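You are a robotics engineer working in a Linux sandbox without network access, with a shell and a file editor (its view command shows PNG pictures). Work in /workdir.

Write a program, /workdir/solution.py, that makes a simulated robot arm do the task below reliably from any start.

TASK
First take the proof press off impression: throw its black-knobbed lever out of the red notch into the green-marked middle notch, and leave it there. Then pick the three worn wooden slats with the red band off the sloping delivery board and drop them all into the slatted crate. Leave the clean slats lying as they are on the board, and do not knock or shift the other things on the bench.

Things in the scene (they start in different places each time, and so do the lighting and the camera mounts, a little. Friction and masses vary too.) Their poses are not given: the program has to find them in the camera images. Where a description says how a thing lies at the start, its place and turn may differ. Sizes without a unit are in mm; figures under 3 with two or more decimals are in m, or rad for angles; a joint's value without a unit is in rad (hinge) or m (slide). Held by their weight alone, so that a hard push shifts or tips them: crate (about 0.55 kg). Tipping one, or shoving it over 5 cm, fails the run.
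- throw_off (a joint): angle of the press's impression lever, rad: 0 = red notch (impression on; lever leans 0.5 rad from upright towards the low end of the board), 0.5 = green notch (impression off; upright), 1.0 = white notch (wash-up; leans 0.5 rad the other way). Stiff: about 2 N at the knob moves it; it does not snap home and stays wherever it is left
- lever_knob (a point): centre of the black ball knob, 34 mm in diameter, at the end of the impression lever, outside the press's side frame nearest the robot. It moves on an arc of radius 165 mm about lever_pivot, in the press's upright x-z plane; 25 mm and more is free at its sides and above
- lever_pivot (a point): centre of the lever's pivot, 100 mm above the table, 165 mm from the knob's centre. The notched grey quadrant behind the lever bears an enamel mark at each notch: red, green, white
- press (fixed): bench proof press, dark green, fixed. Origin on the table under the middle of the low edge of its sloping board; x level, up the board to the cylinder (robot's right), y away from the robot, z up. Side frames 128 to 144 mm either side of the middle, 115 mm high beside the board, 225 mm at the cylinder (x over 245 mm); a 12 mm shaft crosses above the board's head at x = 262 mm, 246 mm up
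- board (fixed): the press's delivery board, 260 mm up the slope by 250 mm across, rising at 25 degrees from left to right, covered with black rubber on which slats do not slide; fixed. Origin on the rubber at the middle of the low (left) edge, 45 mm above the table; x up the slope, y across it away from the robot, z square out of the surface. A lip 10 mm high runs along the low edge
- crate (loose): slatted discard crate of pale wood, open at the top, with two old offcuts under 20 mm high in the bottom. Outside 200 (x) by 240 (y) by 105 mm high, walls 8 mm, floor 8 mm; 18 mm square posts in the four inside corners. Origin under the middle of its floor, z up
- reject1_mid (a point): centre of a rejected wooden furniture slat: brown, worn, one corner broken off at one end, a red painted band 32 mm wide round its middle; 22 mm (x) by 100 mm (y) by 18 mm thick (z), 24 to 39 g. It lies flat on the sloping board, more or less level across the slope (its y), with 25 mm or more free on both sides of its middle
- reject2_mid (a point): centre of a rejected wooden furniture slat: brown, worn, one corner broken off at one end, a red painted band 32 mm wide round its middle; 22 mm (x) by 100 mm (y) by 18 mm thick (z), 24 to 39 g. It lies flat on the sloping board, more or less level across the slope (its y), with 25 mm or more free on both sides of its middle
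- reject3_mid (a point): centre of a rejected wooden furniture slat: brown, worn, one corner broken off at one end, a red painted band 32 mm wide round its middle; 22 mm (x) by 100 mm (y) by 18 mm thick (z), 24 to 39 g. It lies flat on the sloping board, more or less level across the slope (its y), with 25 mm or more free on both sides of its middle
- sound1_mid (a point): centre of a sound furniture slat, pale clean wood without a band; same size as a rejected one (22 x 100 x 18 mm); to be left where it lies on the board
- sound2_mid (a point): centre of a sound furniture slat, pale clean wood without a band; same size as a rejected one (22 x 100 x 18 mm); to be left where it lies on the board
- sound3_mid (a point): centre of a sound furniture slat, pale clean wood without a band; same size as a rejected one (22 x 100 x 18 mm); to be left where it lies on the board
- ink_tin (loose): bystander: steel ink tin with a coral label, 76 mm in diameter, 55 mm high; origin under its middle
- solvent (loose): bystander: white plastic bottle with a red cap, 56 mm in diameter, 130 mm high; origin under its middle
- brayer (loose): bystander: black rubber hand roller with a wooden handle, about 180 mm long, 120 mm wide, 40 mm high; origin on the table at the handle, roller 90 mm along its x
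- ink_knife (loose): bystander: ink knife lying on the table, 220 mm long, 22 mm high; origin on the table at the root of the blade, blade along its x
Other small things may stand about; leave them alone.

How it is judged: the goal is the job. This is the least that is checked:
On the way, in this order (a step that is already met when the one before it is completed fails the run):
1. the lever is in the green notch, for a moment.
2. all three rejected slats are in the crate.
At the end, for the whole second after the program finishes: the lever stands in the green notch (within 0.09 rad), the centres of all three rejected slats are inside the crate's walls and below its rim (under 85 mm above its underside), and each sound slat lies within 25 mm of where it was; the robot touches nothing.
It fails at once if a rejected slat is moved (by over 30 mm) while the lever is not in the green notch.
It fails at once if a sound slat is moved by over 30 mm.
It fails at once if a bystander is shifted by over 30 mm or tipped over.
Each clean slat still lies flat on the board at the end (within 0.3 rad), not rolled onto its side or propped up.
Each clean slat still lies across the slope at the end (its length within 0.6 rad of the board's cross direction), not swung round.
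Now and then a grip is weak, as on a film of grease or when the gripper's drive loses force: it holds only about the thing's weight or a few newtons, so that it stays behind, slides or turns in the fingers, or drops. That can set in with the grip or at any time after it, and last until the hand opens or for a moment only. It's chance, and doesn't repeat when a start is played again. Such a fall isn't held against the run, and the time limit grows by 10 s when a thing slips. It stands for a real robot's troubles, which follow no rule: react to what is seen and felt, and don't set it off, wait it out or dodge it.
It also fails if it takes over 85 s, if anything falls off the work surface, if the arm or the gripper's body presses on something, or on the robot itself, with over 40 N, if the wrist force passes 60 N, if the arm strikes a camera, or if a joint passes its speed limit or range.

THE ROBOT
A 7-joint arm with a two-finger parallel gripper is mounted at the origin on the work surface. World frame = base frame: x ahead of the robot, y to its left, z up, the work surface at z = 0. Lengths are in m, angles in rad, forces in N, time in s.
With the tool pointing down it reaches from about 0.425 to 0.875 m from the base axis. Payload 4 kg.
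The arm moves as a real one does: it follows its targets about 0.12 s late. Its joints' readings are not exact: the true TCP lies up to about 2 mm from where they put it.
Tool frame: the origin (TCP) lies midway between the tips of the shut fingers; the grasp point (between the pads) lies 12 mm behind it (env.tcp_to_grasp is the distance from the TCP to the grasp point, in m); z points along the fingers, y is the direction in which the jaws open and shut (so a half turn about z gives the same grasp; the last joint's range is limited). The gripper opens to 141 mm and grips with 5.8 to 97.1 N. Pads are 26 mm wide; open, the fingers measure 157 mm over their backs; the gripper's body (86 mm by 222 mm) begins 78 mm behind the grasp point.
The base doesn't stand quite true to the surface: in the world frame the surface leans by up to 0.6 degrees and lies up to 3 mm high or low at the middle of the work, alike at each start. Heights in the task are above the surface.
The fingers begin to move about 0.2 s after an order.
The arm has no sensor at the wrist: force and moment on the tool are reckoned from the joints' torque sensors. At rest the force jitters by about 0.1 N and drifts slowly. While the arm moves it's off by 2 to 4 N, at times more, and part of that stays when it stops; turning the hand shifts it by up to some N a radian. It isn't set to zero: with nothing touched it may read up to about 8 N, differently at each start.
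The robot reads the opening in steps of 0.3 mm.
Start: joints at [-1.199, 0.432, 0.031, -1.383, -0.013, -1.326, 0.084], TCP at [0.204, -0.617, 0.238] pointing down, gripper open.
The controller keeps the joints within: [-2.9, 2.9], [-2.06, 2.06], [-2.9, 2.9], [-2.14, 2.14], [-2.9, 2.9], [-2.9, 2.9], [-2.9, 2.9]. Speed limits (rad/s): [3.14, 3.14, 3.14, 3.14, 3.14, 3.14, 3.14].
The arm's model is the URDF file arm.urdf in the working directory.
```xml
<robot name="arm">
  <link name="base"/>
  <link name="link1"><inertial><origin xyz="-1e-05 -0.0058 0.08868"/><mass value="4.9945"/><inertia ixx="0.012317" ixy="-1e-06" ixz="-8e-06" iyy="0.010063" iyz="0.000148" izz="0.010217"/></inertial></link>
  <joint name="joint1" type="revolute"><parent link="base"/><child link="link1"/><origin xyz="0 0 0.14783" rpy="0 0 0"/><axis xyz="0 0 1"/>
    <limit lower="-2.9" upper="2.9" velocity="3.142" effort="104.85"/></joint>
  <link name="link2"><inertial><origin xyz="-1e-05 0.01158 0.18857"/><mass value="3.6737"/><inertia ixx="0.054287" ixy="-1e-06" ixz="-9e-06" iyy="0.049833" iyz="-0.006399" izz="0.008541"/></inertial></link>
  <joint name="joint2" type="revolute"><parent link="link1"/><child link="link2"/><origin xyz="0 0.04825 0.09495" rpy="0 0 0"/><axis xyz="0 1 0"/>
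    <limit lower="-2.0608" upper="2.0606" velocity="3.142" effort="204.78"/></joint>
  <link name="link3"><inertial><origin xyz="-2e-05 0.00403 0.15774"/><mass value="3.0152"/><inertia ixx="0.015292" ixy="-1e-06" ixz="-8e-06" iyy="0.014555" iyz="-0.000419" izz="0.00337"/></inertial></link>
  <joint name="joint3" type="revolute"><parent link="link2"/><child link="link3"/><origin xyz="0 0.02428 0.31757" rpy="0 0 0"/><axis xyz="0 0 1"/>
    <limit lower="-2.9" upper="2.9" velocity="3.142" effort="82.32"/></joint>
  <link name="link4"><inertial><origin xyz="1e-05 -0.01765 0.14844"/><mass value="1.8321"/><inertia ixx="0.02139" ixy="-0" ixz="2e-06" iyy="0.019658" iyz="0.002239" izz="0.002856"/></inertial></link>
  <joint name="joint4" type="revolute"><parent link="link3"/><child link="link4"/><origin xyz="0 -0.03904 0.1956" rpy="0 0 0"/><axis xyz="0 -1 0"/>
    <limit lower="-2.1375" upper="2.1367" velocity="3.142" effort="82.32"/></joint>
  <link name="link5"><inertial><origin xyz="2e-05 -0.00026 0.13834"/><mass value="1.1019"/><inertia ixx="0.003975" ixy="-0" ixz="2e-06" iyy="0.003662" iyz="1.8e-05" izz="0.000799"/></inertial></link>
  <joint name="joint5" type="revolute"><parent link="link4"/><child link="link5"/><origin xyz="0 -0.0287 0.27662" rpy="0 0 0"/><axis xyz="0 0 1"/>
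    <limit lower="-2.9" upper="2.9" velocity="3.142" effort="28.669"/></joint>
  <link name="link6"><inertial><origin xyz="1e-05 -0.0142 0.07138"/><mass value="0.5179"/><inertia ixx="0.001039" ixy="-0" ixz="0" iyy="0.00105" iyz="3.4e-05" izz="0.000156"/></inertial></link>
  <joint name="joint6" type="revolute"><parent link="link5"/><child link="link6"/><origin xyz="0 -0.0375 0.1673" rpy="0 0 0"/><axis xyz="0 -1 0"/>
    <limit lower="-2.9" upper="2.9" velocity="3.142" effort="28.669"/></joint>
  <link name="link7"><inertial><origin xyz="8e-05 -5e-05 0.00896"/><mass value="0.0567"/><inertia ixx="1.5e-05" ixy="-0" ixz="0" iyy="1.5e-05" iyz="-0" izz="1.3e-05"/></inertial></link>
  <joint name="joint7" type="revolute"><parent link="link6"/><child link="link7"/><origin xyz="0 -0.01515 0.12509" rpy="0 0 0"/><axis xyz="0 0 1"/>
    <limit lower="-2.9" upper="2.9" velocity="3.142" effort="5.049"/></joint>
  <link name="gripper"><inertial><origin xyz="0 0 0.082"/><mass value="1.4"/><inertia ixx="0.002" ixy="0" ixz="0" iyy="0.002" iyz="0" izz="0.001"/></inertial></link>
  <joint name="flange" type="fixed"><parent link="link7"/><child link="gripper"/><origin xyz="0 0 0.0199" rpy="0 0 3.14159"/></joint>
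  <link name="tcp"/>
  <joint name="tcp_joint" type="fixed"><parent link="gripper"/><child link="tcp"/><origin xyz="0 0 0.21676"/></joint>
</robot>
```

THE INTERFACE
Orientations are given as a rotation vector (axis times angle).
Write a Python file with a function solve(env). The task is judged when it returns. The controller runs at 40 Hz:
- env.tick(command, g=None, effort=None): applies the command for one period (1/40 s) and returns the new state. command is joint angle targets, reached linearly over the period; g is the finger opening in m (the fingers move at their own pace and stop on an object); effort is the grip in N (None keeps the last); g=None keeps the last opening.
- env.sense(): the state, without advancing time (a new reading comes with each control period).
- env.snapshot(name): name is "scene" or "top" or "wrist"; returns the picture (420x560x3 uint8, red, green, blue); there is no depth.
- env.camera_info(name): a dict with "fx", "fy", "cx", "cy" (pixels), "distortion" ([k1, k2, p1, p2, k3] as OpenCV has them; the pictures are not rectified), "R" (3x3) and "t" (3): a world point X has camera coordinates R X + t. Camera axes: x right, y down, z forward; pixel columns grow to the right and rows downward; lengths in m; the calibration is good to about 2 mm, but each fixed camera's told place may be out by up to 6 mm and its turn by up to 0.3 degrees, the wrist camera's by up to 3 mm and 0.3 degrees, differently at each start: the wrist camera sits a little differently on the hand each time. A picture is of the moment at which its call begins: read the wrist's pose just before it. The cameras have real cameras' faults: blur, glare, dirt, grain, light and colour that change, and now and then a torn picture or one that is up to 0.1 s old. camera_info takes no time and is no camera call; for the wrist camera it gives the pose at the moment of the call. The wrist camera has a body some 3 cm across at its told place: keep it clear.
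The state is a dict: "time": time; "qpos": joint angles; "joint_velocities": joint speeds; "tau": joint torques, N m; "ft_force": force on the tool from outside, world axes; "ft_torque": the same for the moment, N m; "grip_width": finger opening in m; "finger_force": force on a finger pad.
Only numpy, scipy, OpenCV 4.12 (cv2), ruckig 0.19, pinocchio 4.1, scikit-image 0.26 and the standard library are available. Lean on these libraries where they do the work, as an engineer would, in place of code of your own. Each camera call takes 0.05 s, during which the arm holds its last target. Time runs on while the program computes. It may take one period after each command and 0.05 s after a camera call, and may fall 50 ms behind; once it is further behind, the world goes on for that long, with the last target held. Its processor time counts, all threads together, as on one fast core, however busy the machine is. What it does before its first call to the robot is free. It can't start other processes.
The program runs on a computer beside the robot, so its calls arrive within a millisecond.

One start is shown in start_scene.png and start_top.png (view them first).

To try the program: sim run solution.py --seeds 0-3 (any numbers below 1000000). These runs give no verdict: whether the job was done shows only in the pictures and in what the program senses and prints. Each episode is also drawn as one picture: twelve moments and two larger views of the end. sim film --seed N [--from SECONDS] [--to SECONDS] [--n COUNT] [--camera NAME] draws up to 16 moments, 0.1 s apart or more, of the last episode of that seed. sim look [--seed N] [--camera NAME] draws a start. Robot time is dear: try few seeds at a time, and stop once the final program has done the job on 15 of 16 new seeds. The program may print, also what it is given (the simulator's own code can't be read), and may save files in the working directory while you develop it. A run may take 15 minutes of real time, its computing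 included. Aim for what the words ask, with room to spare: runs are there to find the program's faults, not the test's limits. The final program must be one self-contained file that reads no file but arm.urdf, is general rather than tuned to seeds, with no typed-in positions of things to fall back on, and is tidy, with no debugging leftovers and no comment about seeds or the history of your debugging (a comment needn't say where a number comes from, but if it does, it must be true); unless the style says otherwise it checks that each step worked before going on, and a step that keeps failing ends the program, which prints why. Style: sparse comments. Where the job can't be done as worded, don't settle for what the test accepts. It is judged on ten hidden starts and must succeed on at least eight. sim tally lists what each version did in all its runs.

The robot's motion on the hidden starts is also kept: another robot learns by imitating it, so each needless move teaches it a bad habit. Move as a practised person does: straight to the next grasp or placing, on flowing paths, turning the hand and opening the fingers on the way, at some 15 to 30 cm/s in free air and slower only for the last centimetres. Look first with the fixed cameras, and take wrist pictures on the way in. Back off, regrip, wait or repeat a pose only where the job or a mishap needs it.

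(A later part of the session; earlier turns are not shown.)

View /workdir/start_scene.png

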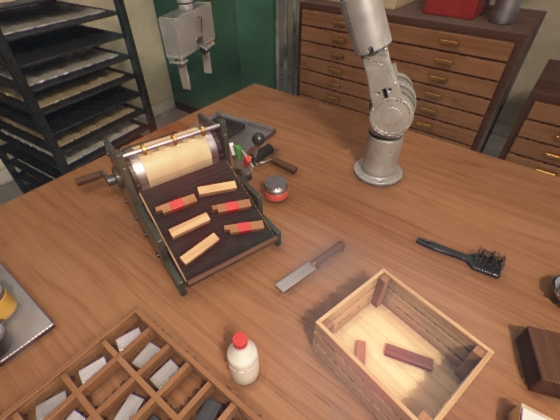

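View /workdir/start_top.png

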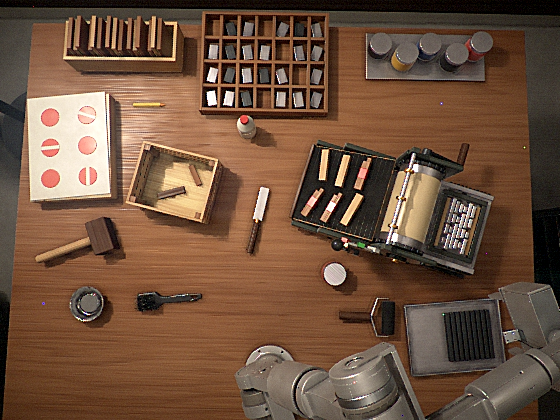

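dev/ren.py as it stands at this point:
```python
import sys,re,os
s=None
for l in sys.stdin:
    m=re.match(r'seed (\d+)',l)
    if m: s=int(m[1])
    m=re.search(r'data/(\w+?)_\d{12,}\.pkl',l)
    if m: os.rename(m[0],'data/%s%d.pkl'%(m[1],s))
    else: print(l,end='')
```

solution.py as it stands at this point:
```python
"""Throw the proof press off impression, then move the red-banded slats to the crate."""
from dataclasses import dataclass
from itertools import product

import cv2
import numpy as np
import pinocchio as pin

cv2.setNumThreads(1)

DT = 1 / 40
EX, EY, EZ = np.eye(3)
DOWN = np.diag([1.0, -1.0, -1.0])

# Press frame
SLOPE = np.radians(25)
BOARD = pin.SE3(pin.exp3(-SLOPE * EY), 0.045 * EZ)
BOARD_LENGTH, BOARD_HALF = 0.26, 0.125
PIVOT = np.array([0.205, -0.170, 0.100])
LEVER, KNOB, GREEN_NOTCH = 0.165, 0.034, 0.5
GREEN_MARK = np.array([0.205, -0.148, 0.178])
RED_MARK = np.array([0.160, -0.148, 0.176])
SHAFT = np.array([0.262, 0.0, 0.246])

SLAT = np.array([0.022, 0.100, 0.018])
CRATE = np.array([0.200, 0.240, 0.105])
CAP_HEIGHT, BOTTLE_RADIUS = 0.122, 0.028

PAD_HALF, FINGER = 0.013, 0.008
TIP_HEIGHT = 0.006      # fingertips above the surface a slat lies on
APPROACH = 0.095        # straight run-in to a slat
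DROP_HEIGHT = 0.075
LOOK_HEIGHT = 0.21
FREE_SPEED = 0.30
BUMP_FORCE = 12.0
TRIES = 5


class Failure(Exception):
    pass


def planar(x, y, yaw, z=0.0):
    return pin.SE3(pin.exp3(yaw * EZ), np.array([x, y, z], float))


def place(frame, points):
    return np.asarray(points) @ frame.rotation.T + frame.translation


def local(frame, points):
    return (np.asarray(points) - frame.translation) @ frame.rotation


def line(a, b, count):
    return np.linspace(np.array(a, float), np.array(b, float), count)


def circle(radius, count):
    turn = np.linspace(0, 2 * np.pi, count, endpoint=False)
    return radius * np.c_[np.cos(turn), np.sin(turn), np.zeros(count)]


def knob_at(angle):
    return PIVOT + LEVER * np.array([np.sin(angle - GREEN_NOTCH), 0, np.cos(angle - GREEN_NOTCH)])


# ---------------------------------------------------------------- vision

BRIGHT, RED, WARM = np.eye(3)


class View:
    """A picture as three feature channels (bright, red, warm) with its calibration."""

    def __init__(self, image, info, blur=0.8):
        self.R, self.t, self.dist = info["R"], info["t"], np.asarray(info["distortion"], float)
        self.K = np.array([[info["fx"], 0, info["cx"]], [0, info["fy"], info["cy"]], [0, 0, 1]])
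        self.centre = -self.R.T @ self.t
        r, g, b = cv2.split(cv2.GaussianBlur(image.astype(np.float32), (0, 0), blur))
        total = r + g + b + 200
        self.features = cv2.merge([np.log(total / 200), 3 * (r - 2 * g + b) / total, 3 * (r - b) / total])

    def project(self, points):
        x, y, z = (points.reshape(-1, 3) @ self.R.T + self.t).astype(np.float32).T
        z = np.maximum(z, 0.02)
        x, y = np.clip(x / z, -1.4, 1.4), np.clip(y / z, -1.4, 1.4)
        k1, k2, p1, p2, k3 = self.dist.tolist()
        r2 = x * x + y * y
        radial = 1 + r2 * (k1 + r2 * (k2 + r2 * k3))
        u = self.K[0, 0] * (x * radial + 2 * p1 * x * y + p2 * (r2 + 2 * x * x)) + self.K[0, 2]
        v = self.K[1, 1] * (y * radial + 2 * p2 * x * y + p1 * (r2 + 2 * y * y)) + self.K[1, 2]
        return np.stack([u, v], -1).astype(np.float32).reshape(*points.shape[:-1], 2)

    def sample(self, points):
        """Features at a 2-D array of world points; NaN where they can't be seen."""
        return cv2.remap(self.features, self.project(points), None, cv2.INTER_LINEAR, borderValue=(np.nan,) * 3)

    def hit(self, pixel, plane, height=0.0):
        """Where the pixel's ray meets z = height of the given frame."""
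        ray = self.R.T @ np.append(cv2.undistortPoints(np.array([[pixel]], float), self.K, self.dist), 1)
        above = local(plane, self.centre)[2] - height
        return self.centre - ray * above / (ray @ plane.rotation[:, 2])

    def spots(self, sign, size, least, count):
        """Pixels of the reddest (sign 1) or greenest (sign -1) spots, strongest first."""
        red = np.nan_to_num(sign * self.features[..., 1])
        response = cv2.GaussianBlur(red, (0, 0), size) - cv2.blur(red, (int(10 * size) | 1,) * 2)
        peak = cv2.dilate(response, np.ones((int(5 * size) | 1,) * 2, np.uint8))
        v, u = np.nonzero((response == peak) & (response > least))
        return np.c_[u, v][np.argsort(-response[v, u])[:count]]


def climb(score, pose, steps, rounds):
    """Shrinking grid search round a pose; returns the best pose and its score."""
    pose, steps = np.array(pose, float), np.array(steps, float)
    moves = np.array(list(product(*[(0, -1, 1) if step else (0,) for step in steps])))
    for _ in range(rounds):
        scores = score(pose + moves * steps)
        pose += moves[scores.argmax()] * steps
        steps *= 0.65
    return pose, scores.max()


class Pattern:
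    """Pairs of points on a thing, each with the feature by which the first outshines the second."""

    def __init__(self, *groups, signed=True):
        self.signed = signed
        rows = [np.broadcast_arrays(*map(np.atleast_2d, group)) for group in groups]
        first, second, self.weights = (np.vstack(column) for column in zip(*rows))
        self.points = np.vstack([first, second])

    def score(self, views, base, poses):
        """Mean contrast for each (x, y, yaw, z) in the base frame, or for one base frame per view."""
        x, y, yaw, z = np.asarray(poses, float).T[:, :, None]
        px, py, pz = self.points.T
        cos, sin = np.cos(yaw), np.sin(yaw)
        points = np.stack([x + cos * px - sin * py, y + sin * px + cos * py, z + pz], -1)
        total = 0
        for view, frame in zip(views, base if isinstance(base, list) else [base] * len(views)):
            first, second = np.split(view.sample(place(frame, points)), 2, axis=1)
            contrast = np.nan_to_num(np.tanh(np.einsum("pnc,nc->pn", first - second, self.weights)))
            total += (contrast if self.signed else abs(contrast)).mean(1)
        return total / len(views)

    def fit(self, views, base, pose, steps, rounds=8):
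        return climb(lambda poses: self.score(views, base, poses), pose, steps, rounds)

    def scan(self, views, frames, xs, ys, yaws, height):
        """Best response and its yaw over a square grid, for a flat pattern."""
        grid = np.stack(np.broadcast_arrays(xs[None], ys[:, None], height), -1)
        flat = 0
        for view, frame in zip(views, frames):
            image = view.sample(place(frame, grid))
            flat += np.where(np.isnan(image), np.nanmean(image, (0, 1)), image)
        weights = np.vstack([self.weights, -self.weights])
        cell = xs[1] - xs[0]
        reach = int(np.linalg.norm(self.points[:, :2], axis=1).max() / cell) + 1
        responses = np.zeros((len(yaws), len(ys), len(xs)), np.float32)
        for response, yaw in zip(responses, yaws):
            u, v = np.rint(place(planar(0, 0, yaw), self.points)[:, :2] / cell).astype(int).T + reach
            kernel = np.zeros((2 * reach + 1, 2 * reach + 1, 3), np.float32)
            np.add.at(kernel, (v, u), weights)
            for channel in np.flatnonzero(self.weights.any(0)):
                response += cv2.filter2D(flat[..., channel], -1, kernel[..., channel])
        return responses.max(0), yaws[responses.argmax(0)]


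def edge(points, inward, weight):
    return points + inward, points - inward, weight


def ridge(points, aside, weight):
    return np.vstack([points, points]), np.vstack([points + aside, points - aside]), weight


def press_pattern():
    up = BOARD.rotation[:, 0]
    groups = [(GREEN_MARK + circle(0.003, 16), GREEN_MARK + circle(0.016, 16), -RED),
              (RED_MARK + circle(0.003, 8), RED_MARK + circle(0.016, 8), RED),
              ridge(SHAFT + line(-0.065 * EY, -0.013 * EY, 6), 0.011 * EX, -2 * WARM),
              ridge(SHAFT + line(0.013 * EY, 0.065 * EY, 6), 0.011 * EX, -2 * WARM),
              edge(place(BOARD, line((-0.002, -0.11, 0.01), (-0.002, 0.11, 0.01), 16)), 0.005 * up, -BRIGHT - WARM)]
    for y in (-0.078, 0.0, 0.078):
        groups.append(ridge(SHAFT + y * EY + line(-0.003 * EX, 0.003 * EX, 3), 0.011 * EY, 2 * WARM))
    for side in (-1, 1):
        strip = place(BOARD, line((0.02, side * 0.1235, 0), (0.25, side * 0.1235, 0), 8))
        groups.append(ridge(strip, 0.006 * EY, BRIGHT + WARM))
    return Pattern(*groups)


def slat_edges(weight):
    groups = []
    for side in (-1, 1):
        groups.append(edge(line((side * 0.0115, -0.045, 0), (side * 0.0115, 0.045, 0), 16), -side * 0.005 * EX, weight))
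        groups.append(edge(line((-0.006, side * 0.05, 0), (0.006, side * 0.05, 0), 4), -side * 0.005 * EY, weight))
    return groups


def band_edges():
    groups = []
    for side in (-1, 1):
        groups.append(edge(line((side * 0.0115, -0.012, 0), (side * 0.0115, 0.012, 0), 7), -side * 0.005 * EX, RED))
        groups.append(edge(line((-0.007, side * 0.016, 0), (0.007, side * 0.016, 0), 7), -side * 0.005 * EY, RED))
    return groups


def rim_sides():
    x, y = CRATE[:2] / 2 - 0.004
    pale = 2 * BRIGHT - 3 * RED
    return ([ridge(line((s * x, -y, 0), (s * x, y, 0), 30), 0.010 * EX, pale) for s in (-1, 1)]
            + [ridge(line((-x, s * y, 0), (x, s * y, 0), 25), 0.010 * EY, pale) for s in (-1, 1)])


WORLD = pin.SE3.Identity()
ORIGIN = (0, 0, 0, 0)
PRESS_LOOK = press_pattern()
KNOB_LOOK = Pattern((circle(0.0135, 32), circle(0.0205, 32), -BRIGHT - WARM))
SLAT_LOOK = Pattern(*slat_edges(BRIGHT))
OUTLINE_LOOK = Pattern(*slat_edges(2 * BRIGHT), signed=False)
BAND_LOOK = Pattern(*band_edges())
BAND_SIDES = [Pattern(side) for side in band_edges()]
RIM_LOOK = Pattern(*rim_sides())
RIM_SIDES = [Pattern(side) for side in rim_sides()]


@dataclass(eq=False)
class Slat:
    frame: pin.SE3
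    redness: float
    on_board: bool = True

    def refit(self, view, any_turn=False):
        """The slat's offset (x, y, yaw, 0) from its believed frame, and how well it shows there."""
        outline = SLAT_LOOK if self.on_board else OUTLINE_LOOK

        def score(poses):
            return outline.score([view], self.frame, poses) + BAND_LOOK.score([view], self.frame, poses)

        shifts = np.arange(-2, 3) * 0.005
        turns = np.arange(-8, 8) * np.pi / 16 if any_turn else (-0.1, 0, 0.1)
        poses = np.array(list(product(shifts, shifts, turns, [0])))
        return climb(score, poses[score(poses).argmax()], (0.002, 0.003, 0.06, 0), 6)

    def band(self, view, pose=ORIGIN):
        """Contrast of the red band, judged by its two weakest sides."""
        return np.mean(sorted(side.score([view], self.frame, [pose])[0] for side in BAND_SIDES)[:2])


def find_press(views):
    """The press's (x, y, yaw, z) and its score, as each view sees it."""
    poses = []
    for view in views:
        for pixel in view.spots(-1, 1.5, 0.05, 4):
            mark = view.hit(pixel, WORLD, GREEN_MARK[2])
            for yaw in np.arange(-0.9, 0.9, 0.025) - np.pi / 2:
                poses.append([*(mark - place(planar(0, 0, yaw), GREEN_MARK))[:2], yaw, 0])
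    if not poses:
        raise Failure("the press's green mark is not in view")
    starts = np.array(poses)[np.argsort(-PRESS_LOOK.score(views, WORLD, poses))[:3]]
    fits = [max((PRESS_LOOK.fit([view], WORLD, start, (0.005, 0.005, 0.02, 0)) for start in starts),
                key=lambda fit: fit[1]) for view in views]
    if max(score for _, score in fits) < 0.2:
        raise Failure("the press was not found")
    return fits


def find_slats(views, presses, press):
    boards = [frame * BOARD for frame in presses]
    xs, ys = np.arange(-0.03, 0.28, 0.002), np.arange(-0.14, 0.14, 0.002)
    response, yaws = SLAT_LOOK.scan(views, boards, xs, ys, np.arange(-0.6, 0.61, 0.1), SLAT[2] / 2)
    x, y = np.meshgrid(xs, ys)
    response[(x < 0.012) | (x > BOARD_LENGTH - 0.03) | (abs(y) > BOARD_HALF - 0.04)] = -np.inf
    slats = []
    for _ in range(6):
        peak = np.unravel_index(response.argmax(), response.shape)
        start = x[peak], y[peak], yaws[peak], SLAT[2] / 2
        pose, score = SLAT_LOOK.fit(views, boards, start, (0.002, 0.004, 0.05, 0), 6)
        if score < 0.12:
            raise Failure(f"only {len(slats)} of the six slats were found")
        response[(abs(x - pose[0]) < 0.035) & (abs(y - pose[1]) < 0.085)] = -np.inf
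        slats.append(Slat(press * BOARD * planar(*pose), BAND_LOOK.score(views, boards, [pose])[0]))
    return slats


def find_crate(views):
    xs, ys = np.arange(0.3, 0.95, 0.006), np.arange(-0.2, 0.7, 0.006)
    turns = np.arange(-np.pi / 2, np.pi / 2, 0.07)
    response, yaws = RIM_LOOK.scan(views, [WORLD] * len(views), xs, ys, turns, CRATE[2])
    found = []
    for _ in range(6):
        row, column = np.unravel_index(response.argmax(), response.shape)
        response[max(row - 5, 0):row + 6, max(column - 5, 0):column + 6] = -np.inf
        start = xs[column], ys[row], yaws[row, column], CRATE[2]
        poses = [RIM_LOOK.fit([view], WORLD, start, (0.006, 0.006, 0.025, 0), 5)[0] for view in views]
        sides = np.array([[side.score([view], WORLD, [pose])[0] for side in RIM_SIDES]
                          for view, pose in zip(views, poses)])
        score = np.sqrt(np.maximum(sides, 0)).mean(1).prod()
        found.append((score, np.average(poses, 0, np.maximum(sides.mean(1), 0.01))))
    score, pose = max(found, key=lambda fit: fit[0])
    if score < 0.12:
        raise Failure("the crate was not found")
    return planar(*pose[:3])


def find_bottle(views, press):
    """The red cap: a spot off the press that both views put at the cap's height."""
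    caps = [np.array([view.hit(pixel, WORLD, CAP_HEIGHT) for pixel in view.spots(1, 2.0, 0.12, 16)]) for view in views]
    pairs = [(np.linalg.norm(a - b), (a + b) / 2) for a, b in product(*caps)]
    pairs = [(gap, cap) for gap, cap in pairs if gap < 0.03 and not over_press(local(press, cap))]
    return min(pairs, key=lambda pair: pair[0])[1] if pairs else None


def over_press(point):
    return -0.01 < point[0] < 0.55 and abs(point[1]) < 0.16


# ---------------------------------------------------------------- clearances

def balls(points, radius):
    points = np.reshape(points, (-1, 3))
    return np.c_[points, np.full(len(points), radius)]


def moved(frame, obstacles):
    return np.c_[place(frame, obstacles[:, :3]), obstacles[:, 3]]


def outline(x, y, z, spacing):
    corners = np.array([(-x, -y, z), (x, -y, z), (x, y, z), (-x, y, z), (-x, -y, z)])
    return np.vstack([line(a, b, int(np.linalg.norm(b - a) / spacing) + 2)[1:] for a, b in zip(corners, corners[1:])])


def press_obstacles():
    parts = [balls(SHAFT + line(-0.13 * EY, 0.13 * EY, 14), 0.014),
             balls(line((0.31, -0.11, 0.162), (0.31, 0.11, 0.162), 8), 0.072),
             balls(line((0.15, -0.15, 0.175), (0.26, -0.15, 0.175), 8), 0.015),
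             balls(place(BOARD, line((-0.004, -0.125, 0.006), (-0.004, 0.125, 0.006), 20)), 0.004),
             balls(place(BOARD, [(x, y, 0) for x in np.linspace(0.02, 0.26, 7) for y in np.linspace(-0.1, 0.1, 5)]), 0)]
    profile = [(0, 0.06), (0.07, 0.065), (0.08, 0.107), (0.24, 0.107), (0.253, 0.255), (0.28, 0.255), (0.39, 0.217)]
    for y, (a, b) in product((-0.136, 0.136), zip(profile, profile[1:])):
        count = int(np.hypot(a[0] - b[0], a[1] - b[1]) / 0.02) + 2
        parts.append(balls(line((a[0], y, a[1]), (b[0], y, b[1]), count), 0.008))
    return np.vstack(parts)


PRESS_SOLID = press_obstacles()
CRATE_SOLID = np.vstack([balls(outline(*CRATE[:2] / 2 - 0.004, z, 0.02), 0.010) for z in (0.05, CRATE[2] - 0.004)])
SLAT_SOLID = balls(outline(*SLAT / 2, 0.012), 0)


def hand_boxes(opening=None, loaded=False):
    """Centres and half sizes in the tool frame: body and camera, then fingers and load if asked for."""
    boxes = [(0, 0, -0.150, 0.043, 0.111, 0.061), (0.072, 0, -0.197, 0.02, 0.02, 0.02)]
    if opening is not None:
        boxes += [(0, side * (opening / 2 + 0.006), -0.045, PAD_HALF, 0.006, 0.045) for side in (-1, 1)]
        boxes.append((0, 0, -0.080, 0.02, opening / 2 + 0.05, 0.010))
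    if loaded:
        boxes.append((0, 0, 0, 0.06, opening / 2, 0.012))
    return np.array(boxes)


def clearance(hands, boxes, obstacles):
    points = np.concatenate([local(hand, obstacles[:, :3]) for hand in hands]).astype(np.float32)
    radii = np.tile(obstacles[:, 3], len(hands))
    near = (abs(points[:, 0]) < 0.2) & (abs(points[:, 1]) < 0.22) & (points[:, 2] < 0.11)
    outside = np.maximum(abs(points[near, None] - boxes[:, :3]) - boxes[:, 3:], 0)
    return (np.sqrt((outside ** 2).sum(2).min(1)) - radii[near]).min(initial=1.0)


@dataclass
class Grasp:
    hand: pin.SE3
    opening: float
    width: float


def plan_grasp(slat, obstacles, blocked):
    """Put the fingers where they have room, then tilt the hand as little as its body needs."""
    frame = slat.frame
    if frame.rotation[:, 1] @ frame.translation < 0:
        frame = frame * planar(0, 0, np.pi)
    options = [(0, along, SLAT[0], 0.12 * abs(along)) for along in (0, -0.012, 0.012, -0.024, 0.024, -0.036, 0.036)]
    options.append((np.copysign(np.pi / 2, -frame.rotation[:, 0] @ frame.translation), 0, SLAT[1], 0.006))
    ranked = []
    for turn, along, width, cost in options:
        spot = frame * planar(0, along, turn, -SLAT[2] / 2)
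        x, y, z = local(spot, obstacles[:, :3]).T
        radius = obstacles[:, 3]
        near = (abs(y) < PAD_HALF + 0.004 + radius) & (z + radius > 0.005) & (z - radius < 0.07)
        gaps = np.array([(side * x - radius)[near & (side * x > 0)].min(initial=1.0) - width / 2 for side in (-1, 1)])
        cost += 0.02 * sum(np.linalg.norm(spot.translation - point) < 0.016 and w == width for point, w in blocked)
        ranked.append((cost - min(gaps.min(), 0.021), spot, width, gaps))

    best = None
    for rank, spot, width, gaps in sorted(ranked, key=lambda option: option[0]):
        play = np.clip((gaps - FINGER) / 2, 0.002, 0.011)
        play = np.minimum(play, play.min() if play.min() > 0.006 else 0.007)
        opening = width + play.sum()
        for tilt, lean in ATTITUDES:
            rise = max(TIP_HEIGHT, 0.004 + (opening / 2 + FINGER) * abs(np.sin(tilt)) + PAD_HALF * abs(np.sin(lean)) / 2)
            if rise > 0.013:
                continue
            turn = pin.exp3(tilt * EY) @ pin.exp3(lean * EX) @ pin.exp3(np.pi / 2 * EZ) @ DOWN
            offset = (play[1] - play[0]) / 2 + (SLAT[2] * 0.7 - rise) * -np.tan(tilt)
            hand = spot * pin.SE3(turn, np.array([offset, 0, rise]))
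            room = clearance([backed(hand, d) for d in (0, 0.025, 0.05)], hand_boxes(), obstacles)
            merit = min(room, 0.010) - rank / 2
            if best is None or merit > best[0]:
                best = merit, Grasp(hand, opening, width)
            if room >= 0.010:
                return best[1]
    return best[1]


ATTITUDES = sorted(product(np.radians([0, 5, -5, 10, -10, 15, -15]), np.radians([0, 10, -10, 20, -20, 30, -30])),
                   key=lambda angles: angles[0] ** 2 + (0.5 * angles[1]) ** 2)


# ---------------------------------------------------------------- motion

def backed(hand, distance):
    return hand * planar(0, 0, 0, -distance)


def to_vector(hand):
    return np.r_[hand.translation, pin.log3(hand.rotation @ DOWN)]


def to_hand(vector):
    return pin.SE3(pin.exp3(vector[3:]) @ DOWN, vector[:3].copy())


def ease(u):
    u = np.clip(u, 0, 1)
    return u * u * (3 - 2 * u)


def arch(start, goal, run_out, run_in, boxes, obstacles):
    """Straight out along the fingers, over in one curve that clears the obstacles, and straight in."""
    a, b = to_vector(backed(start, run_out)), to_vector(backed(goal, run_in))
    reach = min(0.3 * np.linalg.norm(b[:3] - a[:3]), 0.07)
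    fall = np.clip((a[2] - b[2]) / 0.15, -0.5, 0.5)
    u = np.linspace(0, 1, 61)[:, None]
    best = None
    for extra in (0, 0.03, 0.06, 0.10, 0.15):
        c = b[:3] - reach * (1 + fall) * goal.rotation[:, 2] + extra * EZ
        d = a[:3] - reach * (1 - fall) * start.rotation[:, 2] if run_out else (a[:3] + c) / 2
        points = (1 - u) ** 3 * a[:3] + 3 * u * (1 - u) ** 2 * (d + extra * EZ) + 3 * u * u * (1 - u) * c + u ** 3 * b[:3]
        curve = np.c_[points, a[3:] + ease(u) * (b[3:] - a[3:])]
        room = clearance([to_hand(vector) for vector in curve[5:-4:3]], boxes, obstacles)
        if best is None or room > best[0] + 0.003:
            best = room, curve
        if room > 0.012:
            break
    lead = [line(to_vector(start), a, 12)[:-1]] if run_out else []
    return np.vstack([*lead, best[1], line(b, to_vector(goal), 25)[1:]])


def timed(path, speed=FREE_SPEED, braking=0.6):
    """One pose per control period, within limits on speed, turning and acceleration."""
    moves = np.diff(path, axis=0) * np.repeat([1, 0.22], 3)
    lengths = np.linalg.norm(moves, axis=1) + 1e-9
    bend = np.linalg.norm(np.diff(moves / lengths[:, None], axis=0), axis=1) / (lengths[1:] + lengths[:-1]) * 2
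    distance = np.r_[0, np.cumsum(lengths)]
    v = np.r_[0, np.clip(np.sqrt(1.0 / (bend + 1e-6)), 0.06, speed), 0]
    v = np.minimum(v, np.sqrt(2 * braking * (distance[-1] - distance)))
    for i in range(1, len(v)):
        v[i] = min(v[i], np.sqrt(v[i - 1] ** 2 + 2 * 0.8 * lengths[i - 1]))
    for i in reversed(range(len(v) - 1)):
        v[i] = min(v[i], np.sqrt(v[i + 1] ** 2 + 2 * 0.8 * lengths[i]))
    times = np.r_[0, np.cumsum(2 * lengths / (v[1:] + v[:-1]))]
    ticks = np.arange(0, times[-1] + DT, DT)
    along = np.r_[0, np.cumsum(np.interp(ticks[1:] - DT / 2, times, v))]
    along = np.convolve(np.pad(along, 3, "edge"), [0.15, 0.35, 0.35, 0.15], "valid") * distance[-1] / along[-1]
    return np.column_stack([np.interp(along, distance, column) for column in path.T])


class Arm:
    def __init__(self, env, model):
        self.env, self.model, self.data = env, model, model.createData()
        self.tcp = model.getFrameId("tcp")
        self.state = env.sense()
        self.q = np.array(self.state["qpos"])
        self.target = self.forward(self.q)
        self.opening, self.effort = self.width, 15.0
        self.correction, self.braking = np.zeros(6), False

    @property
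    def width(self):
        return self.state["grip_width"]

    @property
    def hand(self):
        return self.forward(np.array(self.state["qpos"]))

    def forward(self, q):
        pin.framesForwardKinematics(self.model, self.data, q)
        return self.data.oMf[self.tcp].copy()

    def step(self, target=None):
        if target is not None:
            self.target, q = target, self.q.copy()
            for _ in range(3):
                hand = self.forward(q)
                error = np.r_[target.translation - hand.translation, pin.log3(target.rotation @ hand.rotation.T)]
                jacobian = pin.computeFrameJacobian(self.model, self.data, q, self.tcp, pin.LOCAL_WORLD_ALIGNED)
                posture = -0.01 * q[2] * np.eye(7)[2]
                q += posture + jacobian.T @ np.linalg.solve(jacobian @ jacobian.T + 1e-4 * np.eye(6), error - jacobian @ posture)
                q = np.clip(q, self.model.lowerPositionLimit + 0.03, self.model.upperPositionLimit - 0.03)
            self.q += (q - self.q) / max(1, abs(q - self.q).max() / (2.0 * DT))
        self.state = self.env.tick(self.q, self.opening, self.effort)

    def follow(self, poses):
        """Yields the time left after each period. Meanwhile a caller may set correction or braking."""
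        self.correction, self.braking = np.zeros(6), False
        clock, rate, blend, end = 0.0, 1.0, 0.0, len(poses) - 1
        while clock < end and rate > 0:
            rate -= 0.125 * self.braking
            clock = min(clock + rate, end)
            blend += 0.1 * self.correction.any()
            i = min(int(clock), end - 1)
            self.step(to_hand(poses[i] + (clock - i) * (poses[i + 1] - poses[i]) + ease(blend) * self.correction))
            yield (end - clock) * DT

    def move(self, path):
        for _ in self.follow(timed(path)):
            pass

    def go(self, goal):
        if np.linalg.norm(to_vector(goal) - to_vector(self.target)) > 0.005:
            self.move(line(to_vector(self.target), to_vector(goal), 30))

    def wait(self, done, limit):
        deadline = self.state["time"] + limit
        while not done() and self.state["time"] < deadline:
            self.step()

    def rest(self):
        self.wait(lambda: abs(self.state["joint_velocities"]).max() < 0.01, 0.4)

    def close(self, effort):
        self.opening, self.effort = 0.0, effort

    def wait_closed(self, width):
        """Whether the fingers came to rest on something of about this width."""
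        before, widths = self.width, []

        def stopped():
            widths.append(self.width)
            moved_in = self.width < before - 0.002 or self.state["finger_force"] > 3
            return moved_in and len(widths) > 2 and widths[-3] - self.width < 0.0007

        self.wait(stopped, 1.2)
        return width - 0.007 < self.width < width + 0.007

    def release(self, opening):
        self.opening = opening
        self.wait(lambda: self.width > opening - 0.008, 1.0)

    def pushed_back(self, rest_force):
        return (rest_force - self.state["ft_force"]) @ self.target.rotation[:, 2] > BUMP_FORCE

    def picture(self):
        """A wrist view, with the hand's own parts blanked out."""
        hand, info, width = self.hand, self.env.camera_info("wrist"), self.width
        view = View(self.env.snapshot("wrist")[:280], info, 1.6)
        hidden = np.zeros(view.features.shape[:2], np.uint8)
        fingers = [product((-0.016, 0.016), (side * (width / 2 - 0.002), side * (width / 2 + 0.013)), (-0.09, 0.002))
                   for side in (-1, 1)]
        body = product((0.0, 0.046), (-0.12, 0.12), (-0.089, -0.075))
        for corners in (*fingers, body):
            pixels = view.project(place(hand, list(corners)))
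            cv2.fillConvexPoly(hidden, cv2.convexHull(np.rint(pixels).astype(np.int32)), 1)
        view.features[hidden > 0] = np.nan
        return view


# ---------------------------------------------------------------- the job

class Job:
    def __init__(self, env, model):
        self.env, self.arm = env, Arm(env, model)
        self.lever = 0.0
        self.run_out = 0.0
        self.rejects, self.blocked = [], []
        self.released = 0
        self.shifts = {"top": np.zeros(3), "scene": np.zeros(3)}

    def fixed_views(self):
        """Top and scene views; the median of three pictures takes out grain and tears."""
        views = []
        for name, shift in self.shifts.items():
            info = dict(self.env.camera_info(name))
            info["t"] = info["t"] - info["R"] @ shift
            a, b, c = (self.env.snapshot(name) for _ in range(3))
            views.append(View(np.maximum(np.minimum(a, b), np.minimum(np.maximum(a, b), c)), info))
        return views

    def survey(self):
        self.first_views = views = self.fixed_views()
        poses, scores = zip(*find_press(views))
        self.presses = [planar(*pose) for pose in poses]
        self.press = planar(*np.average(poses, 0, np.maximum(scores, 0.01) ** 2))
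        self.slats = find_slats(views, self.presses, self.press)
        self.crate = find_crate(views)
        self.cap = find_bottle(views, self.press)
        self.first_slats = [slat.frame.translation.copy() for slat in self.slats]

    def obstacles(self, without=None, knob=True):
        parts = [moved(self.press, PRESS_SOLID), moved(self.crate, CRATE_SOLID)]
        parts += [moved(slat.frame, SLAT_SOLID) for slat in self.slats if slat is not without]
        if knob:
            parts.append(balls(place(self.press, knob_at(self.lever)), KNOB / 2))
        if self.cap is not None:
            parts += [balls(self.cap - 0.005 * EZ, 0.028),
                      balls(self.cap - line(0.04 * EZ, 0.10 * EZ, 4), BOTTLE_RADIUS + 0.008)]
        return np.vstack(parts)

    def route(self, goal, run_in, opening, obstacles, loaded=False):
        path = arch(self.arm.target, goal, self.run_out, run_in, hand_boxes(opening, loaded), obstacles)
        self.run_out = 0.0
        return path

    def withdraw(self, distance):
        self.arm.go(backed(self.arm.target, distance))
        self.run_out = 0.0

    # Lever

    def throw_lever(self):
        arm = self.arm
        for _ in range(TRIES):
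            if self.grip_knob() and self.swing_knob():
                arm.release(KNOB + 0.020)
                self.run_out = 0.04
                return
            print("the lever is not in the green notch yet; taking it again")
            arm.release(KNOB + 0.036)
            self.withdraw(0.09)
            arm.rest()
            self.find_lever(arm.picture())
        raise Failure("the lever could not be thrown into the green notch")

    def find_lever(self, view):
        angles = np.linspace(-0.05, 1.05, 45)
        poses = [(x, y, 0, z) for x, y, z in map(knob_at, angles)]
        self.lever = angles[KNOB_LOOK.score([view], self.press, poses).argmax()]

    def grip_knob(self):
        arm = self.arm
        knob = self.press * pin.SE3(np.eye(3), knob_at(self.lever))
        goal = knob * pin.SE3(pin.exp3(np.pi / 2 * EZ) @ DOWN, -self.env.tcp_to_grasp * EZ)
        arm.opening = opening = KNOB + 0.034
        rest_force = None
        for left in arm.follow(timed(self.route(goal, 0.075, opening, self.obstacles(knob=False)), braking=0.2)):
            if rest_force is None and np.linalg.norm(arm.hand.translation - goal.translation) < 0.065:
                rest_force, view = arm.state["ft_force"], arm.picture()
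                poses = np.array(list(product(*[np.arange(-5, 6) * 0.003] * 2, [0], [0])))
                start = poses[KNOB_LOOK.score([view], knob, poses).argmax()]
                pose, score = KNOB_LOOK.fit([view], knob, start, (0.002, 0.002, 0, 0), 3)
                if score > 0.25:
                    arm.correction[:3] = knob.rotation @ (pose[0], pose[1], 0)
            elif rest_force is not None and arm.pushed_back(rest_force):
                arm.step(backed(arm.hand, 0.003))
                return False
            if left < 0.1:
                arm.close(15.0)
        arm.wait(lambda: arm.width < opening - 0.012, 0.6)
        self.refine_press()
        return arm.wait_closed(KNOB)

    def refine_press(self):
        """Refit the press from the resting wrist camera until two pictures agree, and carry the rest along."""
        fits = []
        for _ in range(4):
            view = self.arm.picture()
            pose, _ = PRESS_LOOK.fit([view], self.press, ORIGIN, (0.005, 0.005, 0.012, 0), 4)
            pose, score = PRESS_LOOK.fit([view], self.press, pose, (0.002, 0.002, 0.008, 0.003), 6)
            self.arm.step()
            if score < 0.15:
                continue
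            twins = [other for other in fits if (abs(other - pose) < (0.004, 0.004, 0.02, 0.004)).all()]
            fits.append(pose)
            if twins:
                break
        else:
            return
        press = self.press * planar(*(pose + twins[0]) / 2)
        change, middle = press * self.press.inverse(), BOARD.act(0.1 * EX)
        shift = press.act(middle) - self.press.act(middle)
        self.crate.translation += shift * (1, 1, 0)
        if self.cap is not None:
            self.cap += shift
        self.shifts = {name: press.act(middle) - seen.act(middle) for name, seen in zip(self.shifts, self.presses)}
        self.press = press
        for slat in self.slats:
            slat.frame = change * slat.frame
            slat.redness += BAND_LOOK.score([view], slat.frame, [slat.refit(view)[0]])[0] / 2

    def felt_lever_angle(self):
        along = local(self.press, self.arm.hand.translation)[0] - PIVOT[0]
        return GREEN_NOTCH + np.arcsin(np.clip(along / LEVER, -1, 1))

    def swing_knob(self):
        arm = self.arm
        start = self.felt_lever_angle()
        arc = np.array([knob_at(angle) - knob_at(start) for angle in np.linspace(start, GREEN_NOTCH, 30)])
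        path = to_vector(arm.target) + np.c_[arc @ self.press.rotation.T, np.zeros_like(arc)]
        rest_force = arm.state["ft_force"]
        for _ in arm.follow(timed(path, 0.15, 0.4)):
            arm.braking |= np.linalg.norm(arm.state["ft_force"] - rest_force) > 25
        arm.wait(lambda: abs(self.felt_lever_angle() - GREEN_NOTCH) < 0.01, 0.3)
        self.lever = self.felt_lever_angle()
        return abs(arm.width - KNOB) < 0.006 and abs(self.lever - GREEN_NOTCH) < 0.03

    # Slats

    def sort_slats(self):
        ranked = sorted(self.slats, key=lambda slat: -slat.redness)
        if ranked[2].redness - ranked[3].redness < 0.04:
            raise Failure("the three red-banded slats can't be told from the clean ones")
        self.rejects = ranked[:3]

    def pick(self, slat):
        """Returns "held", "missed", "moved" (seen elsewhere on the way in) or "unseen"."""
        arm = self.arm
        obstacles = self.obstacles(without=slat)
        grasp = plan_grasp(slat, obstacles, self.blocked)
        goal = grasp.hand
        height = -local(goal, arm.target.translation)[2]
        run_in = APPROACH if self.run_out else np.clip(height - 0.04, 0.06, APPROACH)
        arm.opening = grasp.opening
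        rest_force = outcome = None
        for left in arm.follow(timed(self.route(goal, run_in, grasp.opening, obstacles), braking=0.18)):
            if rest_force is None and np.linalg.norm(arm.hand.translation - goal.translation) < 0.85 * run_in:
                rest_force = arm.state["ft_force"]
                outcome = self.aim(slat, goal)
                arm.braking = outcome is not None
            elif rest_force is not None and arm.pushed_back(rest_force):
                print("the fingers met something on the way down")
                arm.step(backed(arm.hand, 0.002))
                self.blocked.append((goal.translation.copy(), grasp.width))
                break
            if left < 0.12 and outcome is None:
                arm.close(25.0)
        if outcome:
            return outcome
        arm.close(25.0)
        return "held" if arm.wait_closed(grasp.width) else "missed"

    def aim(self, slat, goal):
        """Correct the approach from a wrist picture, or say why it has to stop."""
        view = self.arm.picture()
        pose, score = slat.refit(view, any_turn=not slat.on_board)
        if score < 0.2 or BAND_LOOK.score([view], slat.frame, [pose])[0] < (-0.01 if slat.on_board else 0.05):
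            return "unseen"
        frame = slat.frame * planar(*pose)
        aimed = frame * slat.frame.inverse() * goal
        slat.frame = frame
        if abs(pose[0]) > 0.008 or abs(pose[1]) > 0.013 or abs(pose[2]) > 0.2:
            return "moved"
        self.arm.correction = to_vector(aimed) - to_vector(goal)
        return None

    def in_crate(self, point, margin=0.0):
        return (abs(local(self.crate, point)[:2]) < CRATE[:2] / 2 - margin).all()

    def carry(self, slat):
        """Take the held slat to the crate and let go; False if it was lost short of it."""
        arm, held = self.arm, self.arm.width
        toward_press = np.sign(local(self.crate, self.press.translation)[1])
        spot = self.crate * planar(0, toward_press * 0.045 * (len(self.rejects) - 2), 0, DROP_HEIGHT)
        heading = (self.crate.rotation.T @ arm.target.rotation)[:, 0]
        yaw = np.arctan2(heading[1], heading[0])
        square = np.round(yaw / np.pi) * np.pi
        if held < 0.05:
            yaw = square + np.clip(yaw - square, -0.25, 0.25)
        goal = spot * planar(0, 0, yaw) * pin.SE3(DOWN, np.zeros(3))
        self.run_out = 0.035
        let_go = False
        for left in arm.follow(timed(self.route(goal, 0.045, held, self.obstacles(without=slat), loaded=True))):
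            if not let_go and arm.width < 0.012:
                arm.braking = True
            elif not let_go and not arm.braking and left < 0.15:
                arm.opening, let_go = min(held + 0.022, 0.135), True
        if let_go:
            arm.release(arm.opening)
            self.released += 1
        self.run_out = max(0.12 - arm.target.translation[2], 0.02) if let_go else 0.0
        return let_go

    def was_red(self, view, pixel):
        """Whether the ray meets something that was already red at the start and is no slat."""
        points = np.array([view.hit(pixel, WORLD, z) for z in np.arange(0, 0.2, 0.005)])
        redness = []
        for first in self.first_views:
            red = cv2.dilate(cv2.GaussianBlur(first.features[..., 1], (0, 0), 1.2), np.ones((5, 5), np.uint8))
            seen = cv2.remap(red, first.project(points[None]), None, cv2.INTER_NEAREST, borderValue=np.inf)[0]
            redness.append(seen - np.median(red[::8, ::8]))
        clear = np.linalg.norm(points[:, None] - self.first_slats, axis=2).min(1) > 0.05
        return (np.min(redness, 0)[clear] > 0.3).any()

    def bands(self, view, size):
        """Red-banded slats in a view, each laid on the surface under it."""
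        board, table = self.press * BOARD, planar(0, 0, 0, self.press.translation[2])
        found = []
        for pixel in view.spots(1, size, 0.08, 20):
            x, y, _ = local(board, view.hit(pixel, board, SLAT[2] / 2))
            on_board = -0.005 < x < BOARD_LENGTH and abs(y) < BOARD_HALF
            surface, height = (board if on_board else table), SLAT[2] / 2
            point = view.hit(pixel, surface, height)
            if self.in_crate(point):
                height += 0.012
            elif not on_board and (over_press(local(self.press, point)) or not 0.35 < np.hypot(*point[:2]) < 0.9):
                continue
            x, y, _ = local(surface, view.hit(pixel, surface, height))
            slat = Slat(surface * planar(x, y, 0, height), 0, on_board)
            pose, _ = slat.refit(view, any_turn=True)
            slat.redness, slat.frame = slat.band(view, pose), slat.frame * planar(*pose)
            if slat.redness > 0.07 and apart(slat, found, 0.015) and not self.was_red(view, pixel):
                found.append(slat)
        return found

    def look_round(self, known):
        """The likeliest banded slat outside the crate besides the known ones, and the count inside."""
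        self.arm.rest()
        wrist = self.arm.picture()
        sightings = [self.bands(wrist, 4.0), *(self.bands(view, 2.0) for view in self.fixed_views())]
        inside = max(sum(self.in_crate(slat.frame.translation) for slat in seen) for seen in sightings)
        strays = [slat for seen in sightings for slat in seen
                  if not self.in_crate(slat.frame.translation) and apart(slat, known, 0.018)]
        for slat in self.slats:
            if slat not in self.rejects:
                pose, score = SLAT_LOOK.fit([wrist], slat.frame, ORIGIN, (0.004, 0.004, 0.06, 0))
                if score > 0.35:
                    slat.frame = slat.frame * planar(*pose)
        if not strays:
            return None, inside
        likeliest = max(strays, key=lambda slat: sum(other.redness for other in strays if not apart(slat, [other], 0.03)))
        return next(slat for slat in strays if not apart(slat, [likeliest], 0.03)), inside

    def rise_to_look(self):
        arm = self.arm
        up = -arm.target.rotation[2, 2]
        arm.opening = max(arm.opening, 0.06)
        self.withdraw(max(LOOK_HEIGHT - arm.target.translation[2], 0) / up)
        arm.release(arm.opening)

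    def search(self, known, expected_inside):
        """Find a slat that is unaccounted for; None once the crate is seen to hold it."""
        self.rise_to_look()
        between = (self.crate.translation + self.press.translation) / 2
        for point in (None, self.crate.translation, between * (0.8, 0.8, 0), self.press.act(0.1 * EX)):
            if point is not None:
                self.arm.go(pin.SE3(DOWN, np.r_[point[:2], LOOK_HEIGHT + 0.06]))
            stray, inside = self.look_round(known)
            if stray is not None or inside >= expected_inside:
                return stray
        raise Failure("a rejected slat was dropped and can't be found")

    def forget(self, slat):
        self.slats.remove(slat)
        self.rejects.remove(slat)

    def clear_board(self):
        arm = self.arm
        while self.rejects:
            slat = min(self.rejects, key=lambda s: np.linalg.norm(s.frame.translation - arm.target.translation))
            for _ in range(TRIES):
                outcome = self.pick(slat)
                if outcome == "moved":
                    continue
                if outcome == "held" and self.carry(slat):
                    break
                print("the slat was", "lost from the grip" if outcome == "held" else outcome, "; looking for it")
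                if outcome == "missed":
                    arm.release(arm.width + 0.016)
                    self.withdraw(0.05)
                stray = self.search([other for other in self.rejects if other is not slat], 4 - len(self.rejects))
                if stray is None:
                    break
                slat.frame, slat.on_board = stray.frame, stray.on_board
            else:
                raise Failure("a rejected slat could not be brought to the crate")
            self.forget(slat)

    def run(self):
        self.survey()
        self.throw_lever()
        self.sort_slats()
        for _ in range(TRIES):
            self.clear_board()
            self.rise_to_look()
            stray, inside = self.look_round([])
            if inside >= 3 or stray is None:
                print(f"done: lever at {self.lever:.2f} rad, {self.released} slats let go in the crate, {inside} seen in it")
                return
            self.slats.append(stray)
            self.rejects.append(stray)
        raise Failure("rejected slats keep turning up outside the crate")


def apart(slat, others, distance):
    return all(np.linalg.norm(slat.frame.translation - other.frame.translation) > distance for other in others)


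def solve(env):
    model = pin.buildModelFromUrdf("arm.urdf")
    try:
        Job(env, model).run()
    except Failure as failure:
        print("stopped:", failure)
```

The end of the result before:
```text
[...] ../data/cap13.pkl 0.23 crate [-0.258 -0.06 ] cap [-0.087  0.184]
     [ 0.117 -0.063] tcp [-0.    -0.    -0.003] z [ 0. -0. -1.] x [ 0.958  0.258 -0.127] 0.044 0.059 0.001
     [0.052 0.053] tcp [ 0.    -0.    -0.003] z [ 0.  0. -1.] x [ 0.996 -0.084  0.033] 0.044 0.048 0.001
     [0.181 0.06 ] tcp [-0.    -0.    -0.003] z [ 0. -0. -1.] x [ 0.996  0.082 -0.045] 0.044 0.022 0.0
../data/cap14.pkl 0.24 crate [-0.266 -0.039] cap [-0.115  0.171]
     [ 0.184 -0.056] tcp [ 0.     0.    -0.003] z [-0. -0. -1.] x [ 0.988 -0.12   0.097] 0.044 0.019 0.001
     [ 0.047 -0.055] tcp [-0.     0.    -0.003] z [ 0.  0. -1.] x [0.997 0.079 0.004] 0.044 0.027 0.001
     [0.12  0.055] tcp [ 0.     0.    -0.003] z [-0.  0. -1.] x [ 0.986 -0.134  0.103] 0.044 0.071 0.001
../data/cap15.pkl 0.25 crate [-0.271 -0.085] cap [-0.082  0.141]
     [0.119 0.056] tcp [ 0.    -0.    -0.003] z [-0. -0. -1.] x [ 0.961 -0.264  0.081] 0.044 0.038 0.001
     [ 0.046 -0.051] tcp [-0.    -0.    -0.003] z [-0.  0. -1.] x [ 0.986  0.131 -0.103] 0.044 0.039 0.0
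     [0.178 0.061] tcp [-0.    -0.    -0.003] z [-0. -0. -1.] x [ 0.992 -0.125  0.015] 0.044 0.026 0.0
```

```bash
cd /workdir; cat > dev/wrap.py <<'E'
import pickle,time,numpy as np,types,sys,traceback
S=types.ModuleType('S');sys.modules['S']=S;exec(open('solution.py').read(),S.__dict__)
np.set_printoptions(precision=1,suppress=True,linewidth=200)
class Rec:
    def __init__(s,e): s.e=e;s.log=[];s.pics=[];s.tcp_to_grasp=e.tcp_to_grasp;s.hook=None;s.ev=[]
    def sense(s): return s.e.sense()
    def camera_info(s,n): return s.e.camera_info(n)
    def snapshot(s,n):
        i=s.e.camera_info(n);st=s.e.sense();im=s.e.snapshot(n);s.pics.append((n,i,st,im));return im
    def tick(s,q,g=None,effort=None):
        if s.hook: g=s.hook(g)
        st=s.e.tick(q,g,effort);s.log.append((q.copy(),g,st));return st
def trace(cls,name,fmt):
    f=getattr(cls,name)
    def w(self,*a,**k):
        r=f(self,*a,**k);print('%5.2f'%self.arm.state['time'],name,r if not hasattr(r,'rotation') else '',fmt(self,*a));return r
    setattr(cls,name,w)
J=S.Job
trace(J,'survey',lambda j:(j.press.translation*1e3))
trace(J,'refine_press',lambda j:(j.press.translation*1e3,[s*1e3 for s in j.shifts.values()],sorted(round(float(s.redness),2) for s in j.slats)))
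trace(J,'grip_knob',lambda j:(j.arm.correction[:3]*1e3,round(j.arm.width,4),S.local(j.press,j.arm.hand.translation)*1e3))
trace(J,'swing_knob',lambda j:(round(j.lever,3),round(j.arm.width,4)))
trace(J,'aim',lambda j,s,g:(S.local(g,g.translation+j.arm.correction[:3])*1e3,np.degrees(j.arm.correction[3:])))
trace(J,'pick',lambda j,s:(round(j.arm.width,4),j.arm.state['finger_force']))
trace(J,'carry',lambda j,s:'')
f0=J.bands
def b(j,v,size):
    r=f0(j,v,size);print('       bands',[(s.frame.translation*1e3,round(float(np.degrees(np.arctan2(s.frame.rotation[1,1],s.frame.rotation[0,1])))%180),round(float(s.redness),2),s.on_board) for s in r]);return r
J.bands=b
def solve(env,setup=None):
    e=Rec(env);j=J(e,S.pin.buildModelFromUrdf('arm.urdf'))
    if setup: setup(e,j)
    try: j.run()
    except S.Failure as f: print('stopped',f)
    except Exception: print(traceback.format_exc())
    name='data/run_%d.pkl'%time.time_ns()
    pickle.dump(dict(log=e.log,pics=e.pics,press=j.press,crate=j.crate,cap=j.cap,slats=[s.frame for s in j.slats],shifts=j.shifts),open(name,'wb'));print(name)
E
sim run dev/wrap.py --seeds 4 | python3 dev/ren.py
```

```text
seed 4: ran (26.72 s, 1.0 s of it while the program computed)
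  peaks (forces smoothed over 0.04 s; joint_speed as a share of its limit): {'wrist_N': 17.52, 'joint_speed': 0.42}
  printed:
     0.00 survey None [612.6 -46.7   0. ]
     4.29 refine_press None (array([618.9, -47.7,  -2.9]), [array([ 4.7, -3.5, -2.9]), array([ 5.8,  4.4, -2.9])], [-0.21, -0.13, -0.12, 0.22, 0.4, 0.47])
     4.37 grip_knob True (array([0., 0., 0.]), 0.0333, array([ 125.7, -174.7,  236.4]))
     5.59 swing_knob True (np.float64(0.489), 0.0333)
     7.74 aim unseen (array([0., 0., 0.]), array([0., 0., 0.]))
     7.99 pick unseen (0.0441, 0.0)
    the slat was unseen ; looking for it
           bands [(array([ 654.7, -214.1,  127.7]), 0, 0.55, np.True_), (array([ 546.4, -146.6,  101.3]), 167, 0.08, np.True_), (array([ 660.9, -174.1,  108.8]), 162, 0.1, np.True_)]
           bands [(array([ 660.3, -211.5,  126.2]), 0, 0.35, np.True_), (array([522.6, 337.9,  18.1]), 130, 0.13, np.False_), (array([382.6, 607.4,   6.1]), 113, 0.12, np.False_), (array([483. , 385.8,  18.1]), 131, 0.14, np.False_), (array([499.7, 224.7,  18.1]), 11, 0.11, np.False_)]
           bands [(array([551.7, -87.8,  73.8]), 170, 0.34, np.True_), (array([ 653.4, -214.8,  128. ]), 1, 0.21, np.True_), (array([520.6, 345.5,  18.1]), 130, 0.11, np.False_), (array([571.5, 301.8,  18.1]), 135, 0.14, np.False_)]
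    13.17 aim unseen (array([0., 0., 0.]), array([0., 0., 0.]))
    13.42 pick unseen (0.0441, 0.0)
    the slat was unseen ; looking for it
           bands []
           bands [(array([ 660.2, -211.3,  126.1]), 1, 0.31, np.True_), (array([ 553.6, -145.5,  100.4]), 169, 0.17, np.True_), (array([522.7, 337.7,  18.1]), 130, 0.13, np.False_), (array([382.3, 606.7,   6.1]), 111, 0.11, np.False_), (array([484.8, 385.2,  18.1]), 128, 0.15, np.False_), (array([577.3, 301.8,  18.1]), 47, 0.1, np.False_)]
           bands [(array([552. , -87.8,  73.7]), 169, 0.33, np.True_), (array([ 353.6, -216.3,    6.1]), 34, 0.09, np.False_), (array([ 653. , -214.5,  127.9]), 1, 0.18, np.True_), (array([520.3, 346.4,  18.1]), 130, 0.1, np.False_), (array([571.7, 301.9,  18.1]), 135, 0.13, np.False_)]
    18.82 aim unseen (array([0., 0., 0.]), array([0., 0., 0.]))
    19.07 pick unseen (0.0441, 0.0)
    the slat was unseen ; looking for it
           bands [(array([ 655. , -214. ,  127.6]), 1, 0.55, np.True_), (array([ 662.1, -173.7,  108.6]), 163, 0.09, np.True_)]
           bands [(array([ 660.2, -211.3,  126.1]), 1, 0.36, np.True_), (array([ 551.1, -144.3,  100. ]), 171, 0.27, np.True_), (array([560.4, -84.1,  71.6]), 171, 0.09, np.True_), (array([382.6, 607.1,   6.1]), 112, 0.12, np.False_), (array([522.6, 337.9,  18.1]), 130, 0.13, np.False_), (array([483. , 385.8,  18.1]), 131, 0.14, np.False_)]
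           bands [(array([551.7, -87.7,  73.7]), 170, 0.36, np.True_), (array([ 653.4, -214.8,  128. ]), 1, 0.23, np.True_), (array([520.6, 345.5,  18.1]), 130, 0.11, np.False_), (array([571.7, 301.3,  18.1]), 134, 0.12, np.False_), (array([466.8, 238.5,  18.1]), 175, 0.07, np.False_)]
    21.20 aim unseen (array([0., 0., 0.]), array([0., 0., 0.]))
    21.45 pick unseen (0.0441, 0.0)
    the slat was unseen ; looking for it
           bands [(array([ 654.8, -214.2,  127.7]), 0, 0.54, np.True_), (array([ 547.5, -148.1,  101.9]), 170, 0.08, np.True_), (array([ 660.4, -174.3,  108.9]), 162, 0.09, np.True_)]
           bands [(array([ 660.2, -211.5,  126.2]), 0, 0.36, np.True_), (array([ 551.1, -147.8,  101.6]), 162, 0.27, np.True_), (array([560.4, -84.6,  71.9]), 169, 0.07, np.True_), (array([522.6, 337.9,  18.1]), 130, 0.13, np.False_), (array([382.5, 607.1,   6.1]), 112, 0.11, np.False_), (array([448.8, 251.4,   6.1]), 178, 0.09, np.False_), (array([482.6, 386.2,  18.1]), 130, 0.13, np.False_), (array([506.2, 230.8,  18.1]), 9, 0.13, np.False_)]
           bands [(array([552. , -87.8,  73.8]), 170, 0.34, np.True_), (array([ 653.4, -214.6,  128. ]), 0, 0.2, np.True_), (array([520.6, 345.5,  18.1]), 130, 0.11, np.False_), (array([571.3, 305.3,  18.1]), 125, 0.16, np.False_)]
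    23.64 aim unseen (array([0., 0., 0.]), array([0., 0., 0.]))
    23.89 pick unseen (0.0441, 0.0)
    the slat was unseen ; looking for it
           bands [(array([ 654.4, -214.2,  127.7]), 0, 0.55, np.True_), (array([ 549.2, -147.3,  101.5]), 170, 0.11, np.True_), (array([ 660.9, -174.1,  108.8]), 162, 0.08, np.True_)]
           bands [(array([ 660.2, -211.3,  126.1]), 1, 0.36, np.True_), (array([ 551.7, -145.4,  100.5]), 169, 0.15, np.True_), (array([522.7, 337.8,  18.1]), 131, 0.13, np.False_), (array([382.6, 607.4,   6.1]), 113, 0.11, np.False_), (array([482.8, 385.7,  18.1]), 130, 0.13, np.False_), (array([498.4, 225.4,  18.1]), 10, 0.14, np.False_)]
           bands [(array([552.1, -87.7,  73.7]), 170, 0.33, np.True_), (array([ 653.2, -214.7,  128. ]), 1, 0.21, np.True_), (array([520.6, 345.5,  18.1]), 130, 0.11, np.False_), (array([ 362.7, -202.3,    6.1]), 2, 0.07, np.False_), (array([571.7, 301.7,  18.1]), 134, 0.15, np.False_)]
    stopped a rejected slat could not be brought to the crate
seed 4 drawn, picture: /workdir/pics/film_20_4.png
1 run
```

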